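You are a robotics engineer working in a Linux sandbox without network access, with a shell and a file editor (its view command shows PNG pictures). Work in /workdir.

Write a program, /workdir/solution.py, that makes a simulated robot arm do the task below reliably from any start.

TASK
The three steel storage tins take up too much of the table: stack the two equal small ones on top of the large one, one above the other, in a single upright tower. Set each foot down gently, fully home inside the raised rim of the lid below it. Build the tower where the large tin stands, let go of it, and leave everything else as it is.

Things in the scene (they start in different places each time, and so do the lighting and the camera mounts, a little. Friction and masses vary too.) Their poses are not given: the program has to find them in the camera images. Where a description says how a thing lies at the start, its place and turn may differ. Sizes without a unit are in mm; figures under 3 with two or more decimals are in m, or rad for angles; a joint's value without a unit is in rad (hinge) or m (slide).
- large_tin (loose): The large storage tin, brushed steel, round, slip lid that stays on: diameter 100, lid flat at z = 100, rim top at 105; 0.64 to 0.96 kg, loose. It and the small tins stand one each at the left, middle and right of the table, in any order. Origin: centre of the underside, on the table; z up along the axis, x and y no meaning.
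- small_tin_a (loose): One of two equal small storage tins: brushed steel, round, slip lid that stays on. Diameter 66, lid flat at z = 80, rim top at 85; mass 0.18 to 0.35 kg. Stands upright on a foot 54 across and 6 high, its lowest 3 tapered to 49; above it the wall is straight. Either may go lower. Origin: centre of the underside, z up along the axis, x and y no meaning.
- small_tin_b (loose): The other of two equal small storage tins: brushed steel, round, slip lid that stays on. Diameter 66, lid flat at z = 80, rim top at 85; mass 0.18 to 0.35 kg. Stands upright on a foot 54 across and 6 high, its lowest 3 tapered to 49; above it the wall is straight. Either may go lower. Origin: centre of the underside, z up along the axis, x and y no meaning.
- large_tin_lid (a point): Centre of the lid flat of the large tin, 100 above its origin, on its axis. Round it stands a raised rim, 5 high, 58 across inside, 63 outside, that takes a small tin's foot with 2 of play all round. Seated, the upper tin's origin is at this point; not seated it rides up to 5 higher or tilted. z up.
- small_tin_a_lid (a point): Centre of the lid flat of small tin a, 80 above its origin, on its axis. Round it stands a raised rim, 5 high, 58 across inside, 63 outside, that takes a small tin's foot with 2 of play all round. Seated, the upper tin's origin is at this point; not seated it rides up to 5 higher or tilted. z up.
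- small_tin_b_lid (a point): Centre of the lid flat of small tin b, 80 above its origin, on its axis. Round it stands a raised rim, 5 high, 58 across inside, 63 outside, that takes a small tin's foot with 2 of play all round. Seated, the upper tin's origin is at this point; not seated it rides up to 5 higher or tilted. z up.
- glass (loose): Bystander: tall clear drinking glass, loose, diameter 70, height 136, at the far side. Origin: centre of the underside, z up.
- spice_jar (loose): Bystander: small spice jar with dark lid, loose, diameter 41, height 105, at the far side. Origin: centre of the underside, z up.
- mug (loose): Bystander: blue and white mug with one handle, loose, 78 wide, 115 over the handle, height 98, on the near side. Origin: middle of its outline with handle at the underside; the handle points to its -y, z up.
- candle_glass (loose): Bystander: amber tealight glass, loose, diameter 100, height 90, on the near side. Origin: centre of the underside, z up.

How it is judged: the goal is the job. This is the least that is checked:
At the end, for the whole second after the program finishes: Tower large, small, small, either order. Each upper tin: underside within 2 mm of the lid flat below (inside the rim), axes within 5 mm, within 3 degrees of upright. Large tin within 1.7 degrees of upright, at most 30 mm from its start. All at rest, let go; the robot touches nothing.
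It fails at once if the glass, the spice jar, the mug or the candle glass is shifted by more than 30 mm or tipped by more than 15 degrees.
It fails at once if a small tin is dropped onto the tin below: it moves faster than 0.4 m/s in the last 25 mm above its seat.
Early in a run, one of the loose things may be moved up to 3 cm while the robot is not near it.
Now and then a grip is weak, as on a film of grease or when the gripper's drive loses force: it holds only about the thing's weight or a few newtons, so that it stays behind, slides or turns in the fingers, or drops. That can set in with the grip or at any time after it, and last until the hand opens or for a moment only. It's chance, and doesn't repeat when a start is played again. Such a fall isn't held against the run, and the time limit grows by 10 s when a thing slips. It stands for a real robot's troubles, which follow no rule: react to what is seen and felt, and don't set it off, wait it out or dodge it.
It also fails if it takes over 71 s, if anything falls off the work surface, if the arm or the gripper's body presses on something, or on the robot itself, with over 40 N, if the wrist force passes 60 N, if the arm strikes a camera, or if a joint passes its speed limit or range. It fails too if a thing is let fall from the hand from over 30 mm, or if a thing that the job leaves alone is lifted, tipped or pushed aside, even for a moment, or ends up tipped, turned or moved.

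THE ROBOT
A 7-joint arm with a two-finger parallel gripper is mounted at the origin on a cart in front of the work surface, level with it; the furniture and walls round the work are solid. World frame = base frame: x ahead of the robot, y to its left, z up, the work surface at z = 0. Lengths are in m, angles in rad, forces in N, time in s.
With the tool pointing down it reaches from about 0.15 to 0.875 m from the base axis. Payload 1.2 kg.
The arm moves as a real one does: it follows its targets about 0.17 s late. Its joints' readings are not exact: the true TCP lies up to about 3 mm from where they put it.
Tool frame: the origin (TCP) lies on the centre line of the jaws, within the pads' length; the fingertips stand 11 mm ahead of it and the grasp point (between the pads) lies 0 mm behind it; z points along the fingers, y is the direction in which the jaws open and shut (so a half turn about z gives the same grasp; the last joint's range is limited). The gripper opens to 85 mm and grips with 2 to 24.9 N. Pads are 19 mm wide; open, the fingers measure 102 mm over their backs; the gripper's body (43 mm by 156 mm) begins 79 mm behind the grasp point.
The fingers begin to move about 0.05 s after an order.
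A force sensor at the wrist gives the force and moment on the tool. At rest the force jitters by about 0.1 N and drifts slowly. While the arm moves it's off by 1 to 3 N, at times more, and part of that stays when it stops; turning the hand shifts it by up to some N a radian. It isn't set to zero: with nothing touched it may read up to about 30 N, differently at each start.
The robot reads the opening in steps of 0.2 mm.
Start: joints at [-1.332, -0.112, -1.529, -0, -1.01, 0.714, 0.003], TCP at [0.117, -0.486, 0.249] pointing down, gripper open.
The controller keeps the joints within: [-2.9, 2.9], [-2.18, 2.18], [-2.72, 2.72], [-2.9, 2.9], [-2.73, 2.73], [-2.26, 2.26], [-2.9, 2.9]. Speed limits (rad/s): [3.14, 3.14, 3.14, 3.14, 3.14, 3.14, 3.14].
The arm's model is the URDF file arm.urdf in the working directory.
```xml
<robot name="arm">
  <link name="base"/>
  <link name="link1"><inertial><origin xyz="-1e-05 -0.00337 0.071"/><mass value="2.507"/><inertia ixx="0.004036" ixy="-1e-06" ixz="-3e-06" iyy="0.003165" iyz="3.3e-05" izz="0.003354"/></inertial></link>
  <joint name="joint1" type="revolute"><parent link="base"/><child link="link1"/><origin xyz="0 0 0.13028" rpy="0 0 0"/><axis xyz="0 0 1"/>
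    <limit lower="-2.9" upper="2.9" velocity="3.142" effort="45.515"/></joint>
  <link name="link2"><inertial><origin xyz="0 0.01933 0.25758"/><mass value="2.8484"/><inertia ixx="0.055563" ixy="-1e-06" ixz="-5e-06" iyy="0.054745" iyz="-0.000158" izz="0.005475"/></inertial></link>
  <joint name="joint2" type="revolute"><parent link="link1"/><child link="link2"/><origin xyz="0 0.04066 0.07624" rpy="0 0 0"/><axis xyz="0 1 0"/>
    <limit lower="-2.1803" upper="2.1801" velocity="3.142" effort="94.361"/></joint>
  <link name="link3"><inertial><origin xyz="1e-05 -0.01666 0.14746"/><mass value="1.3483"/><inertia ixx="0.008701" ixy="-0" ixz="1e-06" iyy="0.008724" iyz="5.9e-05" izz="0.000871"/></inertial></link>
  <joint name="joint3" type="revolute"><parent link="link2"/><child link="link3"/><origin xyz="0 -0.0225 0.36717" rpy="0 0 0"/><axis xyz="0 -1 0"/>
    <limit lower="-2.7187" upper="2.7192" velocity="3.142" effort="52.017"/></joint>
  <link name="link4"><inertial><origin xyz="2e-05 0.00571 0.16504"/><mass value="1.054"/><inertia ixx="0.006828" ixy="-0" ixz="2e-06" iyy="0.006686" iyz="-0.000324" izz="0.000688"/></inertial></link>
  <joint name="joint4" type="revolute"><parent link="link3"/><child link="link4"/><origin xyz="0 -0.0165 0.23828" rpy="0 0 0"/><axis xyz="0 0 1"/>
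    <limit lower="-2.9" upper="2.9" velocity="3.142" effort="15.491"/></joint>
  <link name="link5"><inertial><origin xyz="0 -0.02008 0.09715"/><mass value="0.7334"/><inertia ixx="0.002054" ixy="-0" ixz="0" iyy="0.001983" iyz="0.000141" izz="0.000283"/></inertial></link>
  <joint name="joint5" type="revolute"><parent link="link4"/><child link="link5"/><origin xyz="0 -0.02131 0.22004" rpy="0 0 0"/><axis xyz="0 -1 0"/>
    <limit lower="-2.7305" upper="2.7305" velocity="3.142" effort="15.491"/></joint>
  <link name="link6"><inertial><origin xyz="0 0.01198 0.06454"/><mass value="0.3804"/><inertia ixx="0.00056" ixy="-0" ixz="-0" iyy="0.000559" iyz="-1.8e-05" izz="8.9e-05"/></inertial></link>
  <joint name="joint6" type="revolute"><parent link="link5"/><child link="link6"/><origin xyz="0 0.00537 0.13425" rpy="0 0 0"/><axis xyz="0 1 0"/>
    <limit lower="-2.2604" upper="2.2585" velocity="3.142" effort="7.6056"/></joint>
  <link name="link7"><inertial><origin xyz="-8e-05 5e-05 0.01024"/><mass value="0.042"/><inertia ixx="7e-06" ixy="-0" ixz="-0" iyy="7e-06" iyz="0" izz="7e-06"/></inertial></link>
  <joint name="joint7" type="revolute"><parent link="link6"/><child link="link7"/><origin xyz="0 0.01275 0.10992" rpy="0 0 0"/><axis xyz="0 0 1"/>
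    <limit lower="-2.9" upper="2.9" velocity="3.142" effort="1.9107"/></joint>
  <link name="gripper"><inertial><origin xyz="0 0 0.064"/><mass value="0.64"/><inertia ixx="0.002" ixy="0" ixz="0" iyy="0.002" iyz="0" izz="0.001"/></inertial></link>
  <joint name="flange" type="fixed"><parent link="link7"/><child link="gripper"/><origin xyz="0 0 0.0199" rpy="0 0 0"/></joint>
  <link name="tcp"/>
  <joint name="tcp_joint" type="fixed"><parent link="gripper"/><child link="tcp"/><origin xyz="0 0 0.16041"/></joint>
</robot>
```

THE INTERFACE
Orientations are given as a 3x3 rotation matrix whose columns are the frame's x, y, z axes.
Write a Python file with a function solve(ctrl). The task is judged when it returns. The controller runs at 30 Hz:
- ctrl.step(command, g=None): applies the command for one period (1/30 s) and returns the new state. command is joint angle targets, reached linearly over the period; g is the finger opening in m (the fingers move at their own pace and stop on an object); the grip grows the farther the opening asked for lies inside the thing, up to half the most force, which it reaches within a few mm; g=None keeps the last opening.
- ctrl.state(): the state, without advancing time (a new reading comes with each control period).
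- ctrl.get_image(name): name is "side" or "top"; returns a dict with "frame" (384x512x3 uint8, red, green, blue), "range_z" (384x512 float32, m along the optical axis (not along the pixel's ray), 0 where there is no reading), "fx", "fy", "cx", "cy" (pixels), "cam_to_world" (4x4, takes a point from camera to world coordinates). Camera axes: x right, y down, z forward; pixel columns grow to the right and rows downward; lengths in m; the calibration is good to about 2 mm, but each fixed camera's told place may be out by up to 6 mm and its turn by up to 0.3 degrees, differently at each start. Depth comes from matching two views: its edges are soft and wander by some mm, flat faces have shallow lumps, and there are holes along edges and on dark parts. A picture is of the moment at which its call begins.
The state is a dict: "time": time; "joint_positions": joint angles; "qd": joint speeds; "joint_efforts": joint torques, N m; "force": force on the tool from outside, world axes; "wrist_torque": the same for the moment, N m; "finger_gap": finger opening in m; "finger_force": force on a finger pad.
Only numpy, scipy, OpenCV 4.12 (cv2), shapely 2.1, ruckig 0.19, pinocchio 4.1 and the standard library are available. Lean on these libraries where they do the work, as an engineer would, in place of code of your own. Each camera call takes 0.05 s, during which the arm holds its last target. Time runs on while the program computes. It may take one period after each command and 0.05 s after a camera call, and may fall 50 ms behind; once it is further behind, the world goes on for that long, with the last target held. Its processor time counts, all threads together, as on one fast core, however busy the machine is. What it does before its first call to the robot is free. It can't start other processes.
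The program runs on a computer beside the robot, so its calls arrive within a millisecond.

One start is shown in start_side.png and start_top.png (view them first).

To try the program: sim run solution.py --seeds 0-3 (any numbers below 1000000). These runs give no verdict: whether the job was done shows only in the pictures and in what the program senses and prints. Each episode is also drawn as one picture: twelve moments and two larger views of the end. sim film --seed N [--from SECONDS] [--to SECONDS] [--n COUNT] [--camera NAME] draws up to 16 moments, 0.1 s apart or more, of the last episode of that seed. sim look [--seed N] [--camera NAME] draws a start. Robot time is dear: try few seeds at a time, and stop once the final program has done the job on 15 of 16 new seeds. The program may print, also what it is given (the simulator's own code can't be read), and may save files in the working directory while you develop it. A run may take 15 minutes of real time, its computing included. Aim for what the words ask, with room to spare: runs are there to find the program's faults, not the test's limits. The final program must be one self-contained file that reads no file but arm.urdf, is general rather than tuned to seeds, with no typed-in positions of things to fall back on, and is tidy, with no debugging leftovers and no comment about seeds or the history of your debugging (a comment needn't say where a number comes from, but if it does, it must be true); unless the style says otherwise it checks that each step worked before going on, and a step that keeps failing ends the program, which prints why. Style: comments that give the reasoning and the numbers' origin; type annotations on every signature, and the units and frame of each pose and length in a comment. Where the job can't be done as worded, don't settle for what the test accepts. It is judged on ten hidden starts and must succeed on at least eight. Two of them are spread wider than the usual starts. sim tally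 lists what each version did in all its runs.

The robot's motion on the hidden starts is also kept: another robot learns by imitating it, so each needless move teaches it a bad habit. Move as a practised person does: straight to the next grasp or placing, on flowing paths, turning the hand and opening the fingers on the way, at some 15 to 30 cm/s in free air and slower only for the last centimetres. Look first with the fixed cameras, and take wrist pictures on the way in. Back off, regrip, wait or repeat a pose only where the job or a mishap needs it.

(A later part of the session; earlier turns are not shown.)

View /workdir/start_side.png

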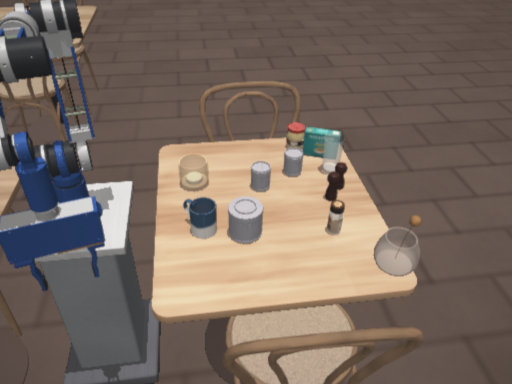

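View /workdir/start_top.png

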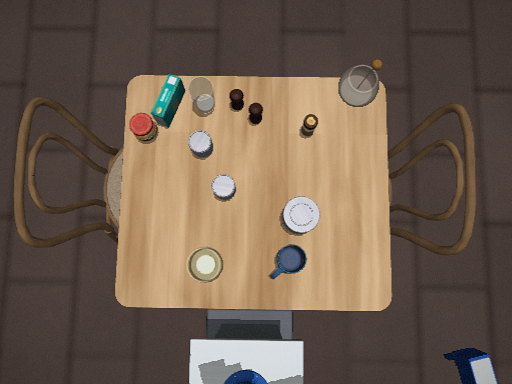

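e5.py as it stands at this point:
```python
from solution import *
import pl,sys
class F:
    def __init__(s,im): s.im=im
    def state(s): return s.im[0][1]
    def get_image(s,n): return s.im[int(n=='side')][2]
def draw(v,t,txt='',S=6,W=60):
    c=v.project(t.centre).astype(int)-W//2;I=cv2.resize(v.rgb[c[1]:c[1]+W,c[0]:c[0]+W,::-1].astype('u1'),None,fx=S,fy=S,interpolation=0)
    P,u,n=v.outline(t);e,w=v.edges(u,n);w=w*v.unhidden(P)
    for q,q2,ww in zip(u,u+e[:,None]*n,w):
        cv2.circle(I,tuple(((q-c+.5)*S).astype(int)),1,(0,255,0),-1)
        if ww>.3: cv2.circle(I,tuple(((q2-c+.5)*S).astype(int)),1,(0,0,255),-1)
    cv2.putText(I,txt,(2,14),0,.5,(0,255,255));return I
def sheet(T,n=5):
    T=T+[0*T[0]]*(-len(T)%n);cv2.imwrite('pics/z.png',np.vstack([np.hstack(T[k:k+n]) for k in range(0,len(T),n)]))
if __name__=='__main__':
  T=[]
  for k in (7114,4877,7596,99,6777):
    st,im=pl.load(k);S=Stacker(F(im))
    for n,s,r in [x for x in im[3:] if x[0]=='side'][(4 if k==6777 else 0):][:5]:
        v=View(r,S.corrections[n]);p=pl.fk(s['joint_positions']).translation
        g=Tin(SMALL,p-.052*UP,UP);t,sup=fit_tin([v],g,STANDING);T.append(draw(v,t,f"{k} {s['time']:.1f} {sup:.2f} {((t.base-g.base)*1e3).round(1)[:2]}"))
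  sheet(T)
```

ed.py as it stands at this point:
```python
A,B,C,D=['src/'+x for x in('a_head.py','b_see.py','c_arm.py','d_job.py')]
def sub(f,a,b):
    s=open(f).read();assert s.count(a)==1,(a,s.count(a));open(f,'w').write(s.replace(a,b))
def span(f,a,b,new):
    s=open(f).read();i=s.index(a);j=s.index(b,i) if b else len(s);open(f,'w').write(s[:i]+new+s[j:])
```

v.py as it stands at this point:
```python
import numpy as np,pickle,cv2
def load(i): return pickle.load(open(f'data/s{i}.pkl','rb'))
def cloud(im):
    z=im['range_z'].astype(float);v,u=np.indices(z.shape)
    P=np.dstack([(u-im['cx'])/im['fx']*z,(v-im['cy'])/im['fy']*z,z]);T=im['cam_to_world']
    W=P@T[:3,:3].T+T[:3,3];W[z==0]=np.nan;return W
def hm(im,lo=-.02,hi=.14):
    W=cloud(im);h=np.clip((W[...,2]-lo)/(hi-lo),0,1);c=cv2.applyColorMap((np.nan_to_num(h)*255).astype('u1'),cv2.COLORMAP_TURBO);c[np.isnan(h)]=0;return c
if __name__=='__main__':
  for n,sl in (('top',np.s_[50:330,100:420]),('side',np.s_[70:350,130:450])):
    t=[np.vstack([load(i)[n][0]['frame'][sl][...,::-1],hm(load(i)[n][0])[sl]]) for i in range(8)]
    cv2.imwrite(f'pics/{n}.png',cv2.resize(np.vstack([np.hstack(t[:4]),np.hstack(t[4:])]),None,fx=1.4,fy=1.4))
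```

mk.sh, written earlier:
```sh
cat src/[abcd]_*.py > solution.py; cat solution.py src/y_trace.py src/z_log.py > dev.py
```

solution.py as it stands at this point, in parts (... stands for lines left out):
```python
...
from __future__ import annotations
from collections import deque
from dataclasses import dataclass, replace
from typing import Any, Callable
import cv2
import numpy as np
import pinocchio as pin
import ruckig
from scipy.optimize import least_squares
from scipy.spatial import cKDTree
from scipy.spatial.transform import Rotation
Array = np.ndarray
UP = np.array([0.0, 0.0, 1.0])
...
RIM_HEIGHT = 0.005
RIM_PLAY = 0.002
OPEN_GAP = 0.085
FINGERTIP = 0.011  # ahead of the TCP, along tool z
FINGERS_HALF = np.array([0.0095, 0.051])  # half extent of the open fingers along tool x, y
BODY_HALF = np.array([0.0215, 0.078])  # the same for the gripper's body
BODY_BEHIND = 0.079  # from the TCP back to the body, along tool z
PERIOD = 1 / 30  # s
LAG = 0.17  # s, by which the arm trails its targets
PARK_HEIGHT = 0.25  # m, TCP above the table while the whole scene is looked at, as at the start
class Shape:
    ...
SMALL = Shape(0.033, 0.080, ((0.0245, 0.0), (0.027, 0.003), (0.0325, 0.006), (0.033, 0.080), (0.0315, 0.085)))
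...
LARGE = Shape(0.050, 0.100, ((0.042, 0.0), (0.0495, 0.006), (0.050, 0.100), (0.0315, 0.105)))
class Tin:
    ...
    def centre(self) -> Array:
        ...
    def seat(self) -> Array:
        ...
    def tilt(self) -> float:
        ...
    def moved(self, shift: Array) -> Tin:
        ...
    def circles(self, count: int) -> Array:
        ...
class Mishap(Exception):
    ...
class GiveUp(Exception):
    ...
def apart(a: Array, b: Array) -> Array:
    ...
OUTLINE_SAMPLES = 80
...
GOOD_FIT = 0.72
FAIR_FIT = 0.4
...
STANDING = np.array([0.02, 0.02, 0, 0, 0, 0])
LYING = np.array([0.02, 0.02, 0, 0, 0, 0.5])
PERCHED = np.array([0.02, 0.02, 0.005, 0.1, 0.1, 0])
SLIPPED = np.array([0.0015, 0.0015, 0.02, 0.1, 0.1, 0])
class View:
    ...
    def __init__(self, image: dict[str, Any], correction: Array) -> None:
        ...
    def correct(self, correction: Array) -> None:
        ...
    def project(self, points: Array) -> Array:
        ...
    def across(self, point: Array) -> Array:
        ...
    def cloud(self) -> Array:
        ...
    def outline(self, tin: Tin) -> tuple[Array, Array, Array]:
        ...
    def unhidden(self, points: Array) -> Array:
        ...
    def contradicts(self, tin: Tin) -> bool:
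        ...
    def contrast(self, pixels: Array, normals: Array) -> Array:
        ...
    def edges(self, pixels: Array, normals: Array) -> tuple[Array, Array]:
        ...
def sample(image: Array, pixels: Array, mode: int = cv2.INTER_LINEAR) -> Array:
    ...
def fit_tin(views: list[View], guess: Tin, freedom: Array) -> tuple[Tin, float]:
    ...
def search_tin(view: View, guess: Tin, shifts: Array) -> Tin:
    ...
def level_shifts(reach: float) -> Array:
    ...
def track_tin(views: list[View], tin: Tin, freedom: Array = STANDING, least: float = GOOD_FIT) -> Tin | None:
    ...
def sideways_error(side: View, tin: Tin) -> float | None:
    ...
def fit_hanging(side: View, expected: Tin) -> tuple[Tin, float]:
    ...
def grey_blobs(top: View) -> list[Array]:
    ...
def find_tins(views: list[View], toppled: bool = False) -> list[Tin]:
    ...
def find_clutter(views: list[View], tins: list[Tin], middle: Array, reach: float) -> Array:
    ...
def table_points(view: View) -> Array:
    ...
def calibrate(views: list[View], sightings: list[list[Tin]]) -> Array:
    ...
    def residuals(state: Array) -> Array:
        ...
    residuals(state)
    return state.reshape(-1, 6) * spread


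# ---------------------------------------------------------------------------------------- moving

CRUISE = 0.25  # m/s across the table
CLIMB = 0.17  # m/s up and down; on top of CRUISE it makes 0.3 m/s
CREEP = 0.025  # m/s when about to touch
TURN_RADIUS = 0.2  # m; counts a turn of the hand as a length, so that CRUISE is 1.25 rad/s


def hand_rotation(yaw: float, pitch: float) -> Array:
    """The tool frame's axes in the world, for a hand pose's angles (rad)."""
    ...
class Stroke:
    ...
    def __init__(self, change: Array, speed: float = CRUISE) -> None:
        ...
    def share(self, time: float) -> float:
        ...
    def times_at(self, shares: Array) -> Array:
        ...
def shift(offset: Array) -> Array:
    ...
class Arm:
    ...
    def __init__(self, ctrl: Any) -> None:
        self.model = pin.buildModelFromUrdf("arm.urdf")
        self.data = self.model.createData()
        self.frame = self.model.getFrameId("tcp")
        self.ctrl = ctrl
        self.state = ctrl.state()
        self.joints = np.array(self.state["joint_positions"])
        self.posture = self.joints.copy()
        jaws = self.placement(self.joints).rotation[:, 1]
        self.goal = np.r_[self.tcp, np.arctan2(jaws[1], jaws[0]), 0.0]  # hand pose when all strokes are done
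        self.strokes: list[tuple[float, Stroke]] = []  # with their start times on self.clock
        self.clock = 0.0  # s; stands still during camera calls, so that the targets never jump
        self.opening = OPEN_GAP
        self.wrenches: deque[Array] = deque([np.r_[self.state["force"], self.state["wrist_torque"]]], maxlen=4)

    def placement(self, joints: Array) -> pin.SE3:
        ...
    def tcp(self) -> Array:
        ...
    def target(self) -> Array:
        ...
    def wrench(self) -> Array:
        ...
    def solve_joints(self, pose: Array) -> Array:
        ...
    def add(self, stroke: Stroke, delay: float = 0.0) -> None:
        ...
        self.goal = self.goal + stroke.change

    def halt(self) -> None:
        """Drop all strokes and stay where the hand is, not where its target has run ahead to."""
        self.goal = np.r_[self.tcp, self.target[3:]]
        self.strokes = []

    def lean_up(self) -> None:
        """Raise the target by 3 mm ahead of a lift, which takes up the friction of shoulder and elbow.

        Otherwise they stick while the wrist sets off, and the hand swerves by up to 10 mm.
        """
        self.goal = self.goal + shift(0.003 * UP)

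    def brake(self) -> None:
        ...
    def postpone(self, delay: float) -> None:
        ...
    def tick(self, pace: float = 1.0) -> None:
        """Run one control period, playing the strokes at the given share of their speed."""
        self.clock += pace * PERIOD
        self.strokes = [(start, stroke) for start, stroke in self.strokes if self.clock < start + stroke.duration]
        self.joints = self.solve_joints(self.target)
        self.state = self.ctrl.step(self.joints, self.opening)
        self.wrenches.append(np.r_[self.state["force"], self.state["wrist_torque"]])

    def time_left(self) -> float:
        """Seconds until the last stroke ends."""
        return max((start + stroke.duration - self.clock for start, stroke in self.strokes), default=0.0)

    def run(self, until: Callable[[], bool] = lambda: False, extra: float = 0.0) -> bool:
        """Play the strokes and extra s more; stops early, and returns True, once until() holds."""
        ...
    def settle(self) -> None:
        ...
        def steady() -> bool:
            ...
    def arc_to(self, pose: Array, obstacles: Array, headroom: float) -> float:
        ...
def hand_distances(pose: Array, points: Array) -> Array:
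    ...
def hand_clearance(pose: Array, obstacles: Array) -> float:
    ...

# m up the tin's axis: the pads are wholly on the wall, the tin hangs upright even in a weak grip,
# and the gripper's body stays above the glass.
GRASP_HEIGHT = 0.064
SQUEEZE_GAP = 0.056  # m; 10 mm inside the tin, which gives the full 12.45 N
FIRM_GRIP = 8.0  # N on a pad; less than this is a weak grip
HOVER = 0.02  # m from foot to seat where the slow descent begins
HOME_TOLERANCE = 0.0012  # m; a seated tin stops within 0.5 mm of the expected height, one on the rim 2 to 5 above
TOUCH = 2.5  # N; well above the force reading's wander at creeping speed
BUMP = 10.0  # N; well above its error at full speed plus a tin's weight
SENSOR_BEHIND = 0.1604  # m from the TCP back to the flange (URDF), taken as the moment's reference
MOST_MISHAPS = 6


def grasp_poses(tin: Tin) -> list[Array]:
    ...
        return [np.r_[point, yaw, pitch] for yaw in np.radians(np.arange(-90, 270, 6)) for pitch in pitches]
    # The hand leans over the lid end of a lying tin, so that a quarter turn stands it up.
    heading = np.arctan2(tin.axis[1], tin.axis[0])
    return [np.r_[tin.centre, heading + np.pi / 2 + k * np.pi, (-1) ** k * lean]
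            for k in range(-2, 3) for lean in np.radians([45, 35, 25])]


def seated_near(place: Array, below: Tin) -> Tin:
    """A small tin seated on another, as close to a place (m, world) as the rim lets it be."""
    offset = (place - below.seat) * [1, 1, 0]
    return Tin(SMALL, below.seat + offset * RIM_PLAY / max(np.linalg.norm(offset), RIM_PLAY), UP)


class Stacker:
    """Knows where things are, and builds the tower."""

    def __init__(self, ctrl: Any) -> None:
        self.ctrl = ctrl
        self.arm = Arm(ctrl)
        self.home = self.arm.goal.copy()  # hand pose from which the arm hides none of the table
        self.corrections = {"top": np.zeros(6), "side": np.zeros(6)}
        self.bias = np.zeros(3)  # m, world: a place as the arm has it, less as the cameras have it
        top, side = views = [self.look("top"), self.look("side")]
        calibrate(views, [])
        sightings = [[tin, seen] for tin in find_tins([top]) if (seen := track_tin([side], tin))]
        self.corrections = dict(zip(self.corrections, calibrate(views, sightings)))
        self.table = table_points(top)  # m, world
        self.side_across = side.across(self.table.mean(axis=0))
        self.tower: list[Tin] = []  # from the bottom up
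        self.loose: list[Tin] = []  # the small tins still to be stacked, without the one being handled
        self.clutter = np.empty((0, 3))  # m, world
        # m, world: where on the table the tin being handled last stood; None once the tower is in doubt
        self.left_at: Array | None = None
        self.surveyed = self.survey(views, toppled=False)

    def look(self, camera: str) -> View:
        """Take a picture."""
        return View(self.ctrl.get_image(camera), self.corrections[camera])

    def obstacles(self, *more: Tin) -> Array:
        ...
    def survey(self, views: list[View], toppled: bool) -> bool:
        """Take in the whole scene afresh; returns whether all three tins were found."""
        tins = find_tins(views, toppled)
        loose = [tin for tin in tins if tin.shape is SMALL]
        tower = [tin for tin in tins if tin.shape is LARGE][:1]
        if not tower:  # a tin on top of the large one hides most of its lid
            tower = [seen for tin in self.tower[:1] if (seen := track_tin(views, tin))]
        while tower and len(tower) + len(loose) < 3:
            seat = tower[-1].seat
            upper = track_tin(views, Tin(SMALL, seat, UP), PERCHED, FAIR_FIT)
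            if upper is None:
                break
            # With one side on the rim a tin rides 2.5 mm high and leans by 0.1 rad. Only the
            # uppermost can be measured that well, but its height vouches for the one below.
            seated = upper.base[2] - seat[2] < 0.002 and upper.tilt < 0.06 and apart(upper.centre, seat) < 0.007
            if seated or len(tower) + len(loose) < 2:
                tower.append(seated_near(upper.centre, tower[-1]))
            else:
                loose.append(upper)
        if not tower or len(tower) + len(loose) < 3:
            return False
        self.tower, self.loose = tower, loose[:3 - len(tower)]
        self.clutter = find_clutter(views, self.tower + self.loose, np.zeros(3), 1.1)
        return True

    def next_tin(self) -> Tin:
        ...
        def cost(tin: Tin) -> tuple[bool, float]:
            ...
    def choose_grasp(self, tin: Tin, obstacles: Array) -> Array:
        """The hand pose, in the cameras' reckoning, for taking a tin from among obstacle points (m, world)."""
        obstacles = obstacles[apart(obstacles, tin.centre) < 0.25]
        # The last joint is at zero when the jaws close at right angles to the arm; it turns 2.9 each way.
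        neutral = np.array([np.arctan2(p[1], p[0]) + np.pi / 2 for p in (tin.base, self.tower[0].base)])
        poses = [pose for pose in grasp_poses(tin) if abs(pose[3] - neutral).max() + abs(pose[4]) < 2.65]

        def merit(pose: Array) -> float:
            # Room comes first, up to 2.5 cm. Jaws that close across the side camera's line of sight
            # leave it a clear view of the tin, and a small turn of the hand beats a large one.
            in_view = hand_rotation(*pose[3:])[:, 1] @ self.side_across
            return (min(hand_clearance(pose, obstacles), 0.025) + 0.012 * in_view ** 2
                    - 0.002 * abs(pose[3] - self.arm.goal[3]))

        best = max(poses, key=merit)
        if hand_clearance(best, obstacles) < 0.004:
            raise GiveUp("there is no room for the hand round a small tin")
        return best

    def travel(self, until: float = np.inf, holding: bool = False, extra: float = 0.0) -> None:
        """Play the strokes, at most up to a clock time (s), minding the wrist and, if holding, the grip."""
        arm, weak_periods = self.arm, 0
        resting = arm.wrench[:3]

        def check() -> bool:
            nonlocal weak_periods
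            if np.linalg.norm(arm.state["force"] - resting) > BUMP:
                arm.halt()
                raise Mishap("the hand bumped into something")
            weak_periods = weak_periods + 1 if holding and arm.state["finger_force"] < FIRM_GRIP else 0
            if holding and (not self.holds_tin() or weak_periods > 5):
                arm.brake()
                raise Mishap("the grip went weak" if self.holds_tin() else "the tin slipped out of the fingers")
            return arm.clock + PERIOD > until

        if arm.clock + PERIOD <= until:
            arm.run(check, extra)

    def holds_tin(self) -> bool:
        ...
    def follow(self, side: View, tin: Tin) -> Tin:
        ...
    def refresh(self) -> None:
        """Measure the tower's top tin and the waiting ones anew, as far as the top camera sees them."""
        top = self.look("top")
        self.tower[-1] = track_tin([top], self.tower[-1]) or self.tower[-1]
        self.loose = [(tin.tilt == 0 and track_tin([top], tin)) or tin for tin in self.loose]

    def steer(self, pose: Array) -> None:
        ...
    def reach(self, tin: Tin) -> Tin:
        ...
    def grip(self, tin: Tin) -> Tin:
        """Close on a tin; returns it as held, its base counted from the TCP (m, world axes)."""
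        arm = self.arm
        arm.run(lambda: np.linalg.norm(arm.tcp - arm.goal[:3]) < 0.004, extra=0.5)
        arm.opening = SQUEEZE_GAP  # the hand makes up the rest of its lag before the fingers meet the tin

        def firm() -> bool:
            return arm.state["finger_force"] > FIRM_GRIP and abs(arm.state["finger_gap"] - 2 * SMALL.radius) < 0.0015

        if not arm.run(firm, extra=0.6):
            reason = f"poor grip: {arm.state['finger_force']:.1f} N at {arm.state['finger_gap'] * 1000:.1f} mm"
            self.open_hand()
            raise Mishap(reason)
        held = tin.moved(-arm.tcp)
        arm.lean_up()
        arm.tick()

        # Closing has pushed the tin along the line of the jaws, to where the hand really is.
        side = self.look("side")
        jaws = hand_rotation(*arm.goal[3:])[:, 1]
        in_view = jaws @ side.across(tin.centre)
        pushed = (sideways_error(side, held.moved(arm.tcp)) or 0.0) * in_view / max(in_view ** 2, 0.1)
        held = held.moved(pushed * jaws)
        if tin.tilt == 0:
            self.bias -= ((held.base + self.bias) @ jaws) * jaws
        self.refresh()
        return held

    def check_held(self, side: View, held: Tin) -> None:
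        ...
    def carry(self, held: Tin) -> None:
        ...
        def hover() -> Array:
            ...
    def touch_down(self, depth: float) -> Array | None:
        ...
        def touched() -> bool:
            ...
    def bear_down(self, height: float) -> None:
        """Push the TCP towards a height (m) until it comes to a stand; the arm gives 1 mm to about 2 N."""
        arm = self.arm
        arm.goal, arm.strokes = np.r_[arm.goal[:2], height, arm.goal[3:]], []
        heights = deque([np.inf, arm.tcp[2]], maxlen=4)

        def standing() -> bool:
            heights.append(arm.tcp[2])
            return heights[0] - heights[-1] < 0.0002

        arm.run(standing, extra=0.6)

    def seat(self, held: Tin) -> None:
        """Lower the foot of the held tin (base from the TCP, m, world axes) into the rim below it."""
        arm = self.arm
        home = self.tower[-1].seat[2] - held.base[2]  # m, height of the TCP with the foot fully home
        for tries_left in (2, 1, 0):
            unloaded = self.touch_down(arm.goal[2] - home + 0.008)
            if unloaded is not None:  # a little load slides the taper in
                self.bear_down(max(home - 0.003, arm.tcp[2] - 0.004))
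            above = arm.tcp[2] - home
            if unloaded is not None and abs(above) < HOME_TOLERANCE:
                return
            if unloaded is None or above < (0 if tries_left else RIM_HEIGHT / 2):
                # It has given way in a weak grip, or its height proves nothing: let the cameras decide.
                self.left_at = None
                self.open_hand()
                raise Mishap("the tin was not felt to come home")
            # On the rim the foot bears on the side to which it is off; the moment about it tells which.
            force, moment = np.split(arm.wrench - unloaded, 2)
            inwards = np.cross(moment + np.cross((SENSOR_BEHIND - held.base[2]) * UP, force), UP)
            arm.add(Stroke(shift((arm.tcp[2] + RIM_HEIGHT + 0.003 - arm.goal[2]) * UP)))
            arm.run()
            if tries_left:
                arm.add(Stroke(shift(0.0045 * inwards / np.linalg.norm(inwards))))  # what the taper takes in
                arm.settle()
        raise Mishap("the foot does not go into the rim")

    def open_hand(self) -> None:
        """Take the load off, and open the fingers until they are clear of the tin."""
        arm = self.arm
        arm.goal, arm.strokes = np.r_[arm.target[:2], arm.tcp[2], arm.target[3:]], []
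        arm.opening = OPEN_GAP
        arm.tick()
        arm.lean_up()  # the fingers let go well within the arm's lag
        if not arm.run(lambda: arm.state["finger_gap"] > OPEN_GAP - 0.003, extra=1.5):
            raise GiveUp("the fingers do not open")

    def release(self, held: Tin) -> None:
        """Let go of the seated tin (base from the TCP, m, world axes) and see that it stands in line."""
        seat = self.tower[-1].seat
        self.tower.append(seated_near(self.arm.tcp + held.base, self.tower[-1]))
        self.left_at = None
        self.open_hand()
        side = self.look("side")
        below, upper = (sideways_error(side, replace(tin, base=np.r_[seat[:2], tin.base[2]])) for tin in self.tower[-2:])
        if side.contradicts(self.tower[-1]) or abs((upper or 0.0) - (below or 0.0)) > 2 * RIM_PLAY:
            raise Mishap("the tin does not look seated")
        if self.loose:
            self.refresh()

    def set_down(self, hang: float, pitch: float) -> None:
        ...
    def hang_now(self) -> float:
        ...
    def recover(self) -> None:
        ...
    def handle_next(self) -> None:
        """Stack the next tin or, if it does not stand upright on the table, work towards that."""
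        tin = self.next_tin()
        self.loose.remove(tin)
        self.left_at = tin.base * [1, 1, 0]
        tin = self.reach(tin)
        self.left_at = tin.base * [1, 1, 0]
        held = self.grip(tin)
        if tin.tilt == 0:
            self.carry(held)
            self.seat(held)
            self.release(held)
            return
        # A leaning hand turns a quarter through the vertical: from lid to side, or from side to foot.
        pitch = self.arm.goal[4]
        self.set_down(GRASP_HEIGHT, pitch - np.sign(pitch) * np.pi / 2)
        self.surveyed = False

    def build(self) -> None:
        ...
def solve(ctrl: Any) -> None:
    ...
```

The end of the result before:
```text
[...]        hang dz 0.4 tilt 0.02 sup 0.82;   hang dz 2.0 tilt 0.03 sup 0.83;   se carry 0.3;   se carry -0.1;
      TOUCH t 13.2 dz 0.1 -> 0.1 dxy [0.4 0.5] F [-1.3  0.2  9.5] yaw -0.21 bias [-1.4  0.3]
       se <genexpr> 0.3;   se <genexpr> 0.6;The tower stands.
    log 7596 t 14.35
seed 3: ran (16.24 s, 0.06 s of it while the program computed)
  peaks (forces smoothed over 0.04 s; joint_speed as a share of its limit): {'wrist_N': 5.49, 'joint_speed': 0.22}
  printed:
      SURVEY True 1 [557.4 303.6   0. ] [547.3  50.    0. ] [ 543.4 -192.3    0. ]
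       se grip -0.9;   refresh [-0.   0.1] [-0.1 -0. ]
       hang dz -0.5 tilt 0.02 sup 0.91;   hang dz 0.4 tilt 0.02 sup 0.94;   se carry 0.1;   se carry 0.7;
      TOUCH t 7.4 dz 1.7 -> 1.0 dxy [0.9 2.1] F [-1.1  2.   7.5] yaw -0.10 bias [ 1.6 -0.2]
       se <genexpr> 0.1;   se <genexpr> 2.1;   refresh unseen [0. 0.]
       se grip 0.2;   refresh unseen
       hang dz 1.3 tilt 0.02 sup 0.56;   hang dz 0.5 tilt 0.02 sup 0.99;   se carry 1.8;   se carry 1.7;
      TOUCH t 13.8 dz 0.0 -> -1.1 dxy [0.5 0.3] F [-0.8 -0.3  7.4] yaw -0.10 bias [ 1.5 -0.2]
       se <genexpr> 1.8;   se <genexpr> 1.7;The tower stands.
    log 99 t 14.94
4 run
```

```bash
cd /workdir; cp $(ls -t pics/film_*_3.png | head -1) pics/f.png; python3 pl.py 99; cat > e12.py <<'E'
from e5 import *
T=[]
for k in sys.argv[1:]:
    st,im=pl.load(k);S=Stacker(F(im))
    for n,s,r in im[2:]:
        v=View(r,S.corrections[n]);p=pl.fk(s['joint_positions']).translation
        if n=='top' or apart(p,S.tower[0].base)<.02:
            t,sup=fit_tin([v],Tin(SMALL,S.tower[0].seat,UP),STANDING);T.append(draw(v,t,f"{k} {s['time']:.1f} {sup:.2f} {((t.base-S.tower[0].base)*1e3).round(1)[:2]}",4,76))
sheet(T,6)
E
python3 e12.py 99 7596
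```

View /workdir/pics/f.png

View /workdir/pics/p.png

View /workdir/pics/z.png

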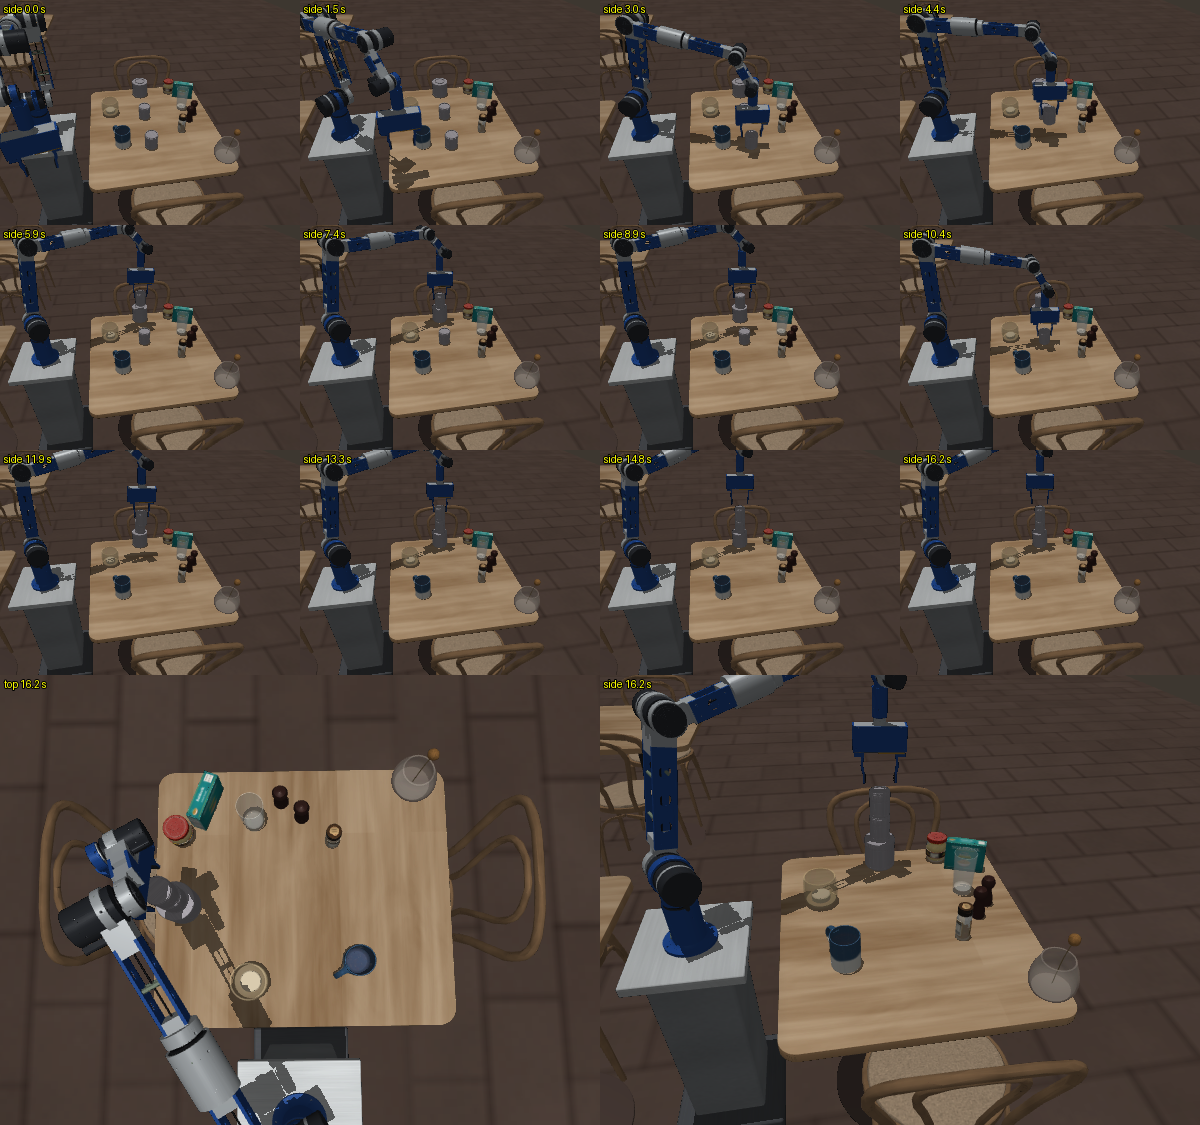

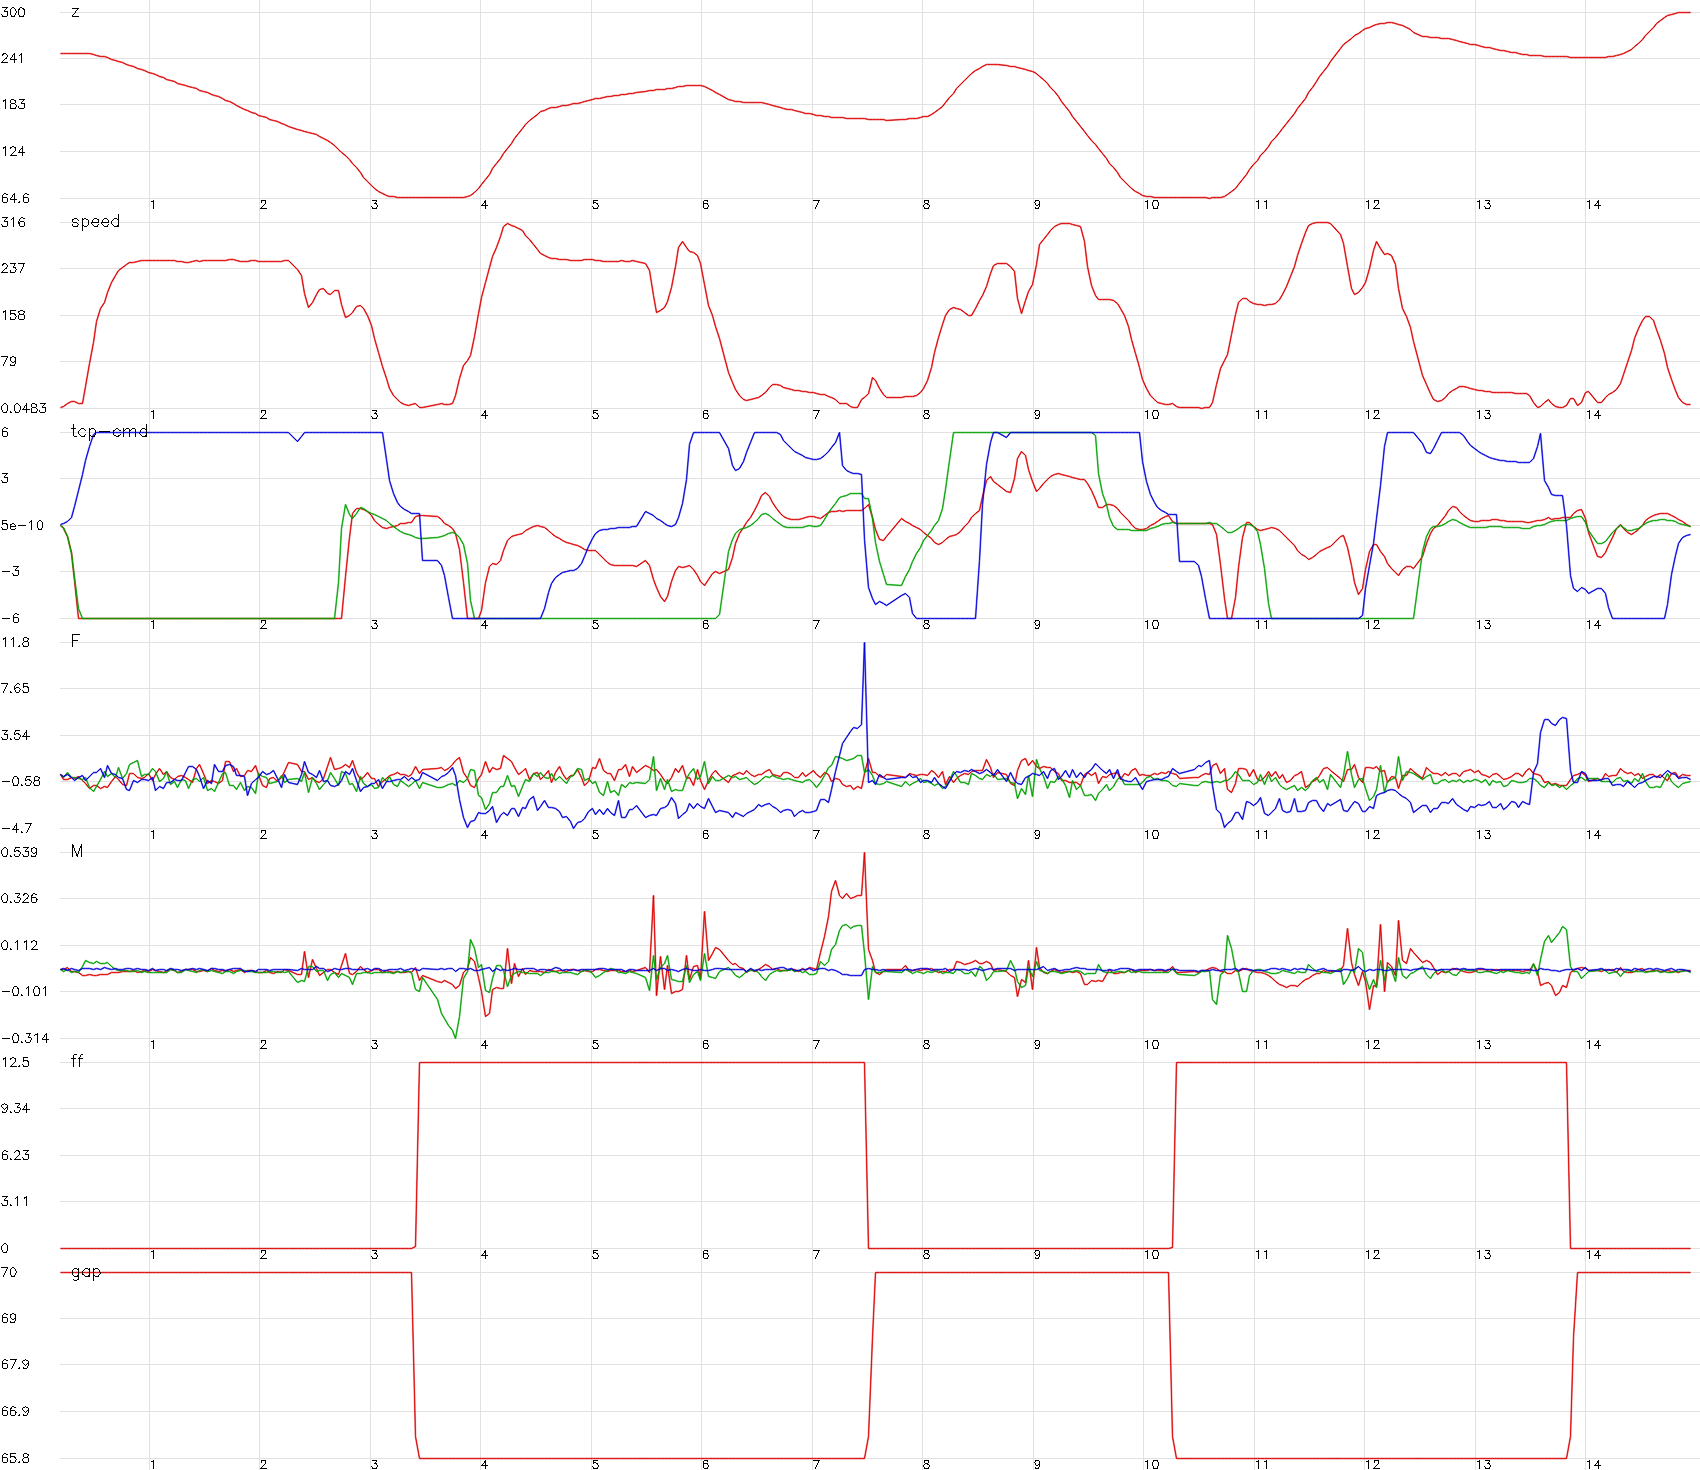

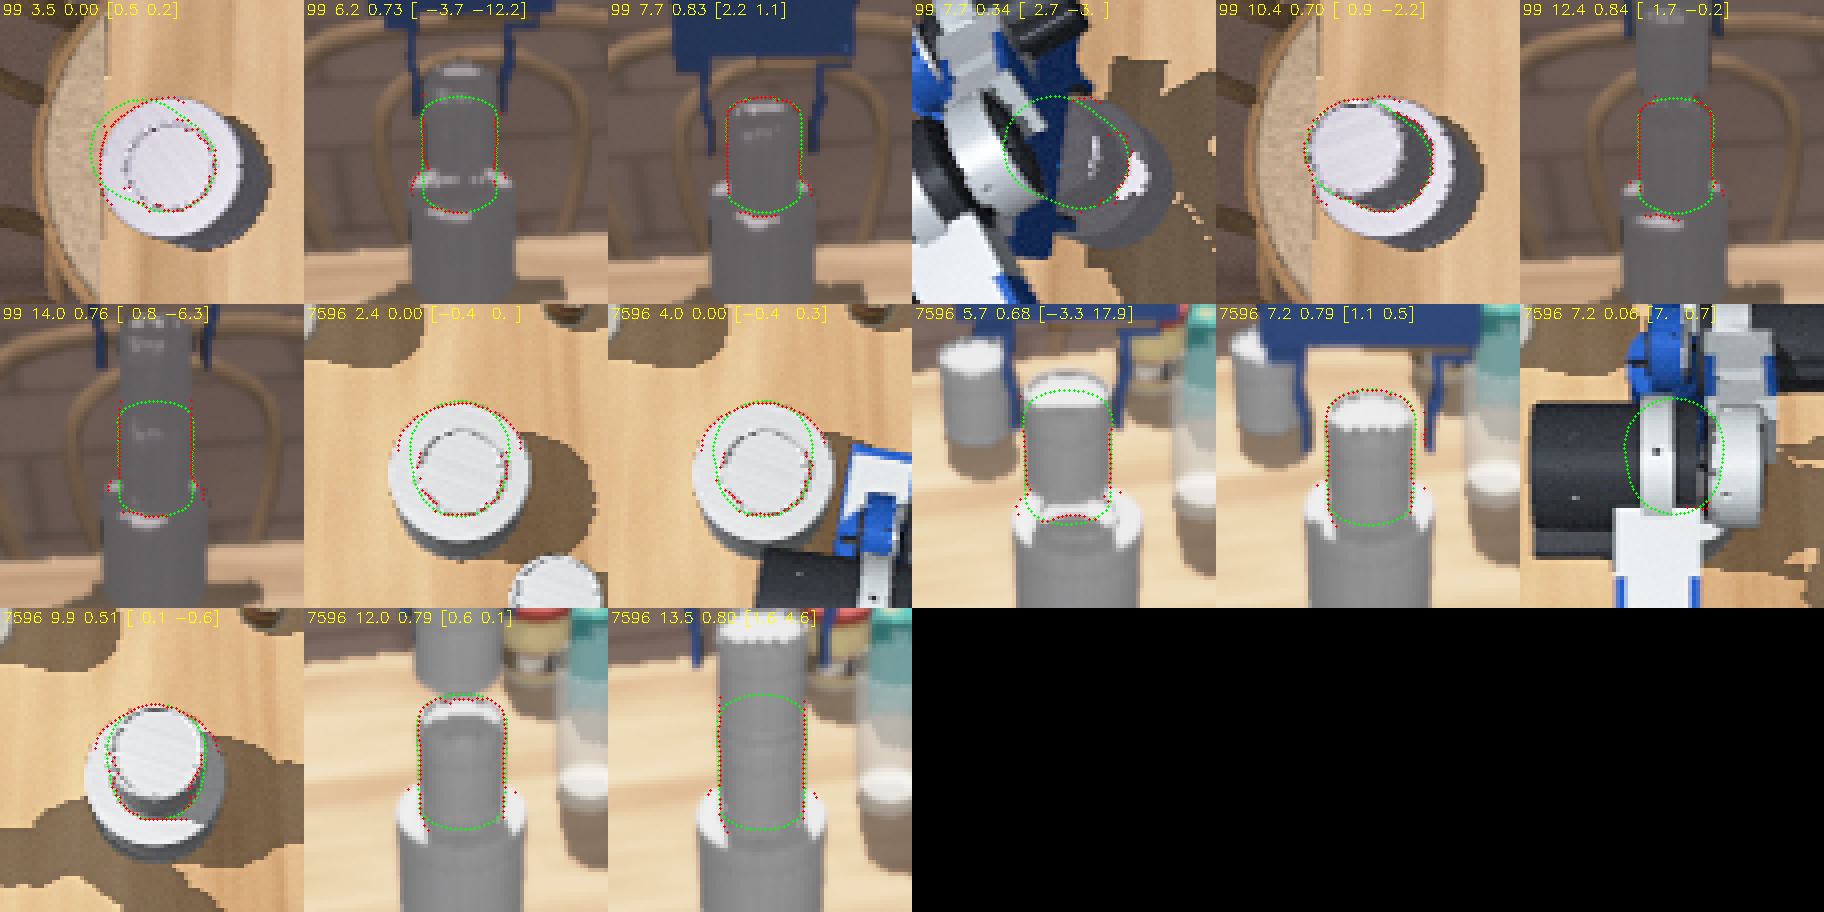

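```bash
cd /workdir; python3 - <<'E'
from ed import *
span(D,"def seated_near","class Stacker","")
sub(D,"tower.append(seated_near(upper.centre, tower[-1]))","tower.append(Tin(SMALL, seat, UP))")
span(D,"    def release(self","        if side.contradicts(self.tower[-1]) or",'''    def release(self) -> None:
        """Let go of the seated tin, and see that it stands in line."""
        # The tower is kept as if on one axis: the middle of the play is the safest aim for the next tin.
        self.tower.append(Tin(SMALL, self.tower[-1].seat, UP))
        self.left_at = None
        self.open_hand()
        side = self.look("side")
        below, upper = [sideways_error(side, tin) for tin in self.tower[-2:]]
''')
sub(D,"if side.contradicts(self.tower[-1]) or abs((upper or 0.0) - (below or 0.0)) > 2 * RIM_PLAY:","if below is None or upper is None or abs(upper - below) > 2 * RIM_PLAY:")
sub(D,"self.release(held)","self.release()")
sub(D,'''"""Measure the tower's top tin and the waiting ones anew''','''"""Measure the tower and the waiting tins anew''')
sub(D,"        self.tower[-1] = track_tin([top], self.tower[-1]) or self.tower[-1]\n","""        large = track_tin([top], self.tower[0]) or self.tower[0]
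        self.tower = [tin.moved(large.base - self.tower[0].base) for tin in self.tower]
""")
sub(D,"        arm.lean_up()\n        arm.tick()\n\n        # Closing","\n        # Closing")
sub(D,"        arm.lean_up()  # the fingers let go well within the arm's lag\n","""        # Unloaded, the hand would sink by 2 mm. The fingers let go well before the arm follows this.
        arm.goal = arm.goal + shift(0.003 * UP)
""")
span(C,"    def lean_up","    def brake","")
sub(C,"        self.clock = 0.0  # s; stands still during camera calls, so that the targets never jump\n","        self.clock = 0.0  # s; runs with the commands only, so that the targets never jump\n        self.owed = 0.0  # s by which the next period is to catch up\n")
sub(C,"        self.clock += pace * PERIOD\n","        self.clock += pace * PERIOD + self.owed\n        self.owed = 0.0\n")
sub(C,"    def time_left(self)",'''    def picture(self, camera: str) -> dict[str, Any]:
        """Call a camera. A move under way makes up for the halt, half before and half after it."""
        if self.strokes:
            self.tick(1 + CAMERA_TIME / 2 / PERIOD)
            self.owed = CAMERA_TIME / 2
        return self.ctrl.get_image(camera)

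    def time_left(self)''')
sub(A,"LAG = ","CAMERA_TIME = 0.05  # s\nLAG = ")
sub(D,"View(self.ctrl.get_image(camera),","View(self.arm.picture(camera),")
sub(D,"        self.ctrl = ctrl\n","")
sub(D,"        resting = arm.wrench[:3]\n","        history = deque([arm.wrench[:3]], maxlen=12)\n")
sub(D,'''            if np.linalg.norm(arm.state["force"] - resting) > BUMP:''','''            history.append(arm.wrench[:3])
            if np.linalg.norm(arm.state["force"] - history[0]) > BUMP:''')
span(D,"HOME_TOLERANCE =","TOUCH =","""# m above the expected height. The arm's error puts a seated tin up to about 1 mm off it; on the rim
# a tin stops 2.5 to 5 mm higher, and in a weak grip the hand slides on past it.
HOME_RANGE = (-0.0022, 0.0013)
""")
sub(D,"abs(above) < HOME_TOLERANCE:","HOME_RANGE[0] < above < HOME_RANGE[1]:")
sub(D,"max(home - 0.003, arm.tcp[2] - 0.004)","max(home - 0.0035, arm.tcp[2] - 0.004)")
sub(D,"""        arm.goal, arm.strokes = np.r_[arm.goal[:2], height, arm.goal[3:]], []
""","""        # Where the taper has pushed the hand aside, give way rather than wedge the foot.
        place = arm.tcp if apart(arm.tcp, arm.goal) > 0.0012 else arm.goal
        arm.goal, arm.strokes = np.r_[place[:2], height, arm.goal[3:]], []
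""")
sub(D,"        neutral = np.array([np.arctan2(p[1], p[0]) + np.pi / 2 for p in (tin.base, self.tower[0].base)])\n","        places = (tin.base, self.tower[0].base) if tin.tilt == 0 else (tin.base,)\n        neutral = np.array([np.arctan2(y, x) + np.pi / 2 for x, y, _ in places])\n")
sub(C,"CLIMB = 0.17  # m/s up and down; on top of CRUISE it makes 0.3 m/s","CLIMB = 0.16  # m/s up and down; together with CRUISE it makes 0.3 m/s")
E
sh mk.sh; cat > e13.py <<'E'
from solution import *
import v
s0=v.load(0)['s']
class K:
    def __init__(s): s.s=dict(s0);s.Q=[]
    def state(s): return s.s
    def step(s,q,g): s.s=dict(s.s,joint_positions=q);s.Q.append(q);return s.s
for p in ((.33,0),(.42,.3),(.55,0),(.65,-.25),(.72,.3)):
  o=[]
  for h in np.arange(8)*np.pi/4:
    ax=np.array([np.cos(h),np.sin(h),0]);t=Tin(SMALL,np.r_[p,.033]-.0425*ax,ax);k=K();a=Arm(k);ob=t.circles(8);n=np.arctan2(p[1],p[0])+np.pi/2
    g=min([x for x in grasp_poses(t) if abs(x[3]-n)+abs(x[4])<2.65 and abs(x[4])>.7],key=lambda x:abs(x[3]))
    try:
        a.arc_to(np.r_[.27*np.array(p)/np.hypot(*p),.25,0,0],ob,.03);a.run();a.arc_to(g,ob,.03);a.run();g2=g.copy();g2[4]*=-1;g2[2]=.043;a.arc_to(g2,ob,.06);a.run();Q=np.array(k.Q)
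        o.append(f'{abs(np.diff(Q,axis=0)).max()*30:.1f}{abs(Q).max(0)[2:].round(1)}')
    except GiveUp as e: o.append('FAIL'+str(a.joints.round(1)))
  print(p,*o,sep='\n   ')
E
python3 e13.py
```

```text
(0.33, 0)
   FAIL[ 0.1 -1.5 -2.7 -0.1 -1.5 -0.3  0.1]
   2.0[2.6 0.8 1.3 0.9 2. ]
   1.6[2.1 0.6 1.3 0.7 2.4]
   2.0[2.6 0.8 1.4 0.9 2. ]
   FAIL[ 0.1 -1.4 -2.7 -0.1 -1.5 -0.4  0.1]
   FAIL[-0.4 -1.2 -2.4  0.3 -1.3  0.2 -0.5]
   1.6[2.1 0.6 1.3 0.7 2.4]
   2.2[2.6 0.8 1.3 0.9 2. ]
(0.42, 0.3)
   1.9[2.3 0.9 1.4 1.1 2.2]
   1.7[2.5 0.6 1.4 1.2 2.2]
   1.6[2.1 0.9 1.4 1.  2.2]
   1.4[2.  0.7 1.4 0.8 2.2]
   1.6[2.4 0.9 1.4 1.1 2.2]
   2.2[2.5 0.6 1.4 1.2 2.2]
   2.2[2.3 0.9 1.4 1.  2.2]
   1.4[2.  0.7 1.4 0.8 2.2]
(0.55, 0)
   1.7[2.4 0.2 1.3 1.3 1.6]
   1.6[2.2 0.9 1.3 1.1 1.8]
   1.3[1.9 0.7 1.3 0.7 2.2]
   1.5[2.2 0.9 1.3 1.1 1.8]
   2.2[2.4 0.4 1.3 1.3 1.6]
   2.2[2.2 0.9 1.3 1.1 1.8]
   1.3[1.9 0.7 1.3 0.7 2.2]
   1.5[2.2 0.9 1.3 1.1 1.8]
(0.65, -0.25)
   1.6[2.  0.9 1.3 1.7 1.3]
   1.5[1.9 0.8 1.3 1.2 1.9]
   1.3[1.9 0.8 1.3 1.1 1.9]
   1.6[2.  1.  1.3 1.7 1.4]
   2.2[2.  0.9 1.3 1.7 1.3]
   2.2[2.  0.8 1.3 1.2 1.9]
   1.3[1.9 0.8 1.3 1.1 1.9]
   1.6[2.  0.9 1.3 1.7 1.4]
(0.72, 0.3)
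   FAIL[ 0.3  1.3 -0.2  0.4 -0.4  2.   0.5]
   FAIL[ 0.5  1.3 -0.1 -0.2 -0.3  2.1 -0.3]
   1.6[2.  0.8 1.4 1.4 2. ]
   1.3[2.  0.8 1.4 1.4 2. ]
   FAIL[ 0.3  1.2 -0.2  0.2 -0.4  1.9  0.4]
   FAIL[ 0.5  1.2 -0.2 -0.2 -0.4  1.9 -0.4]
   2.2[2.  0.8 1.4 1.4 2. ]
   1.3[2.  0.8 1.4 1.4 2. ]
```

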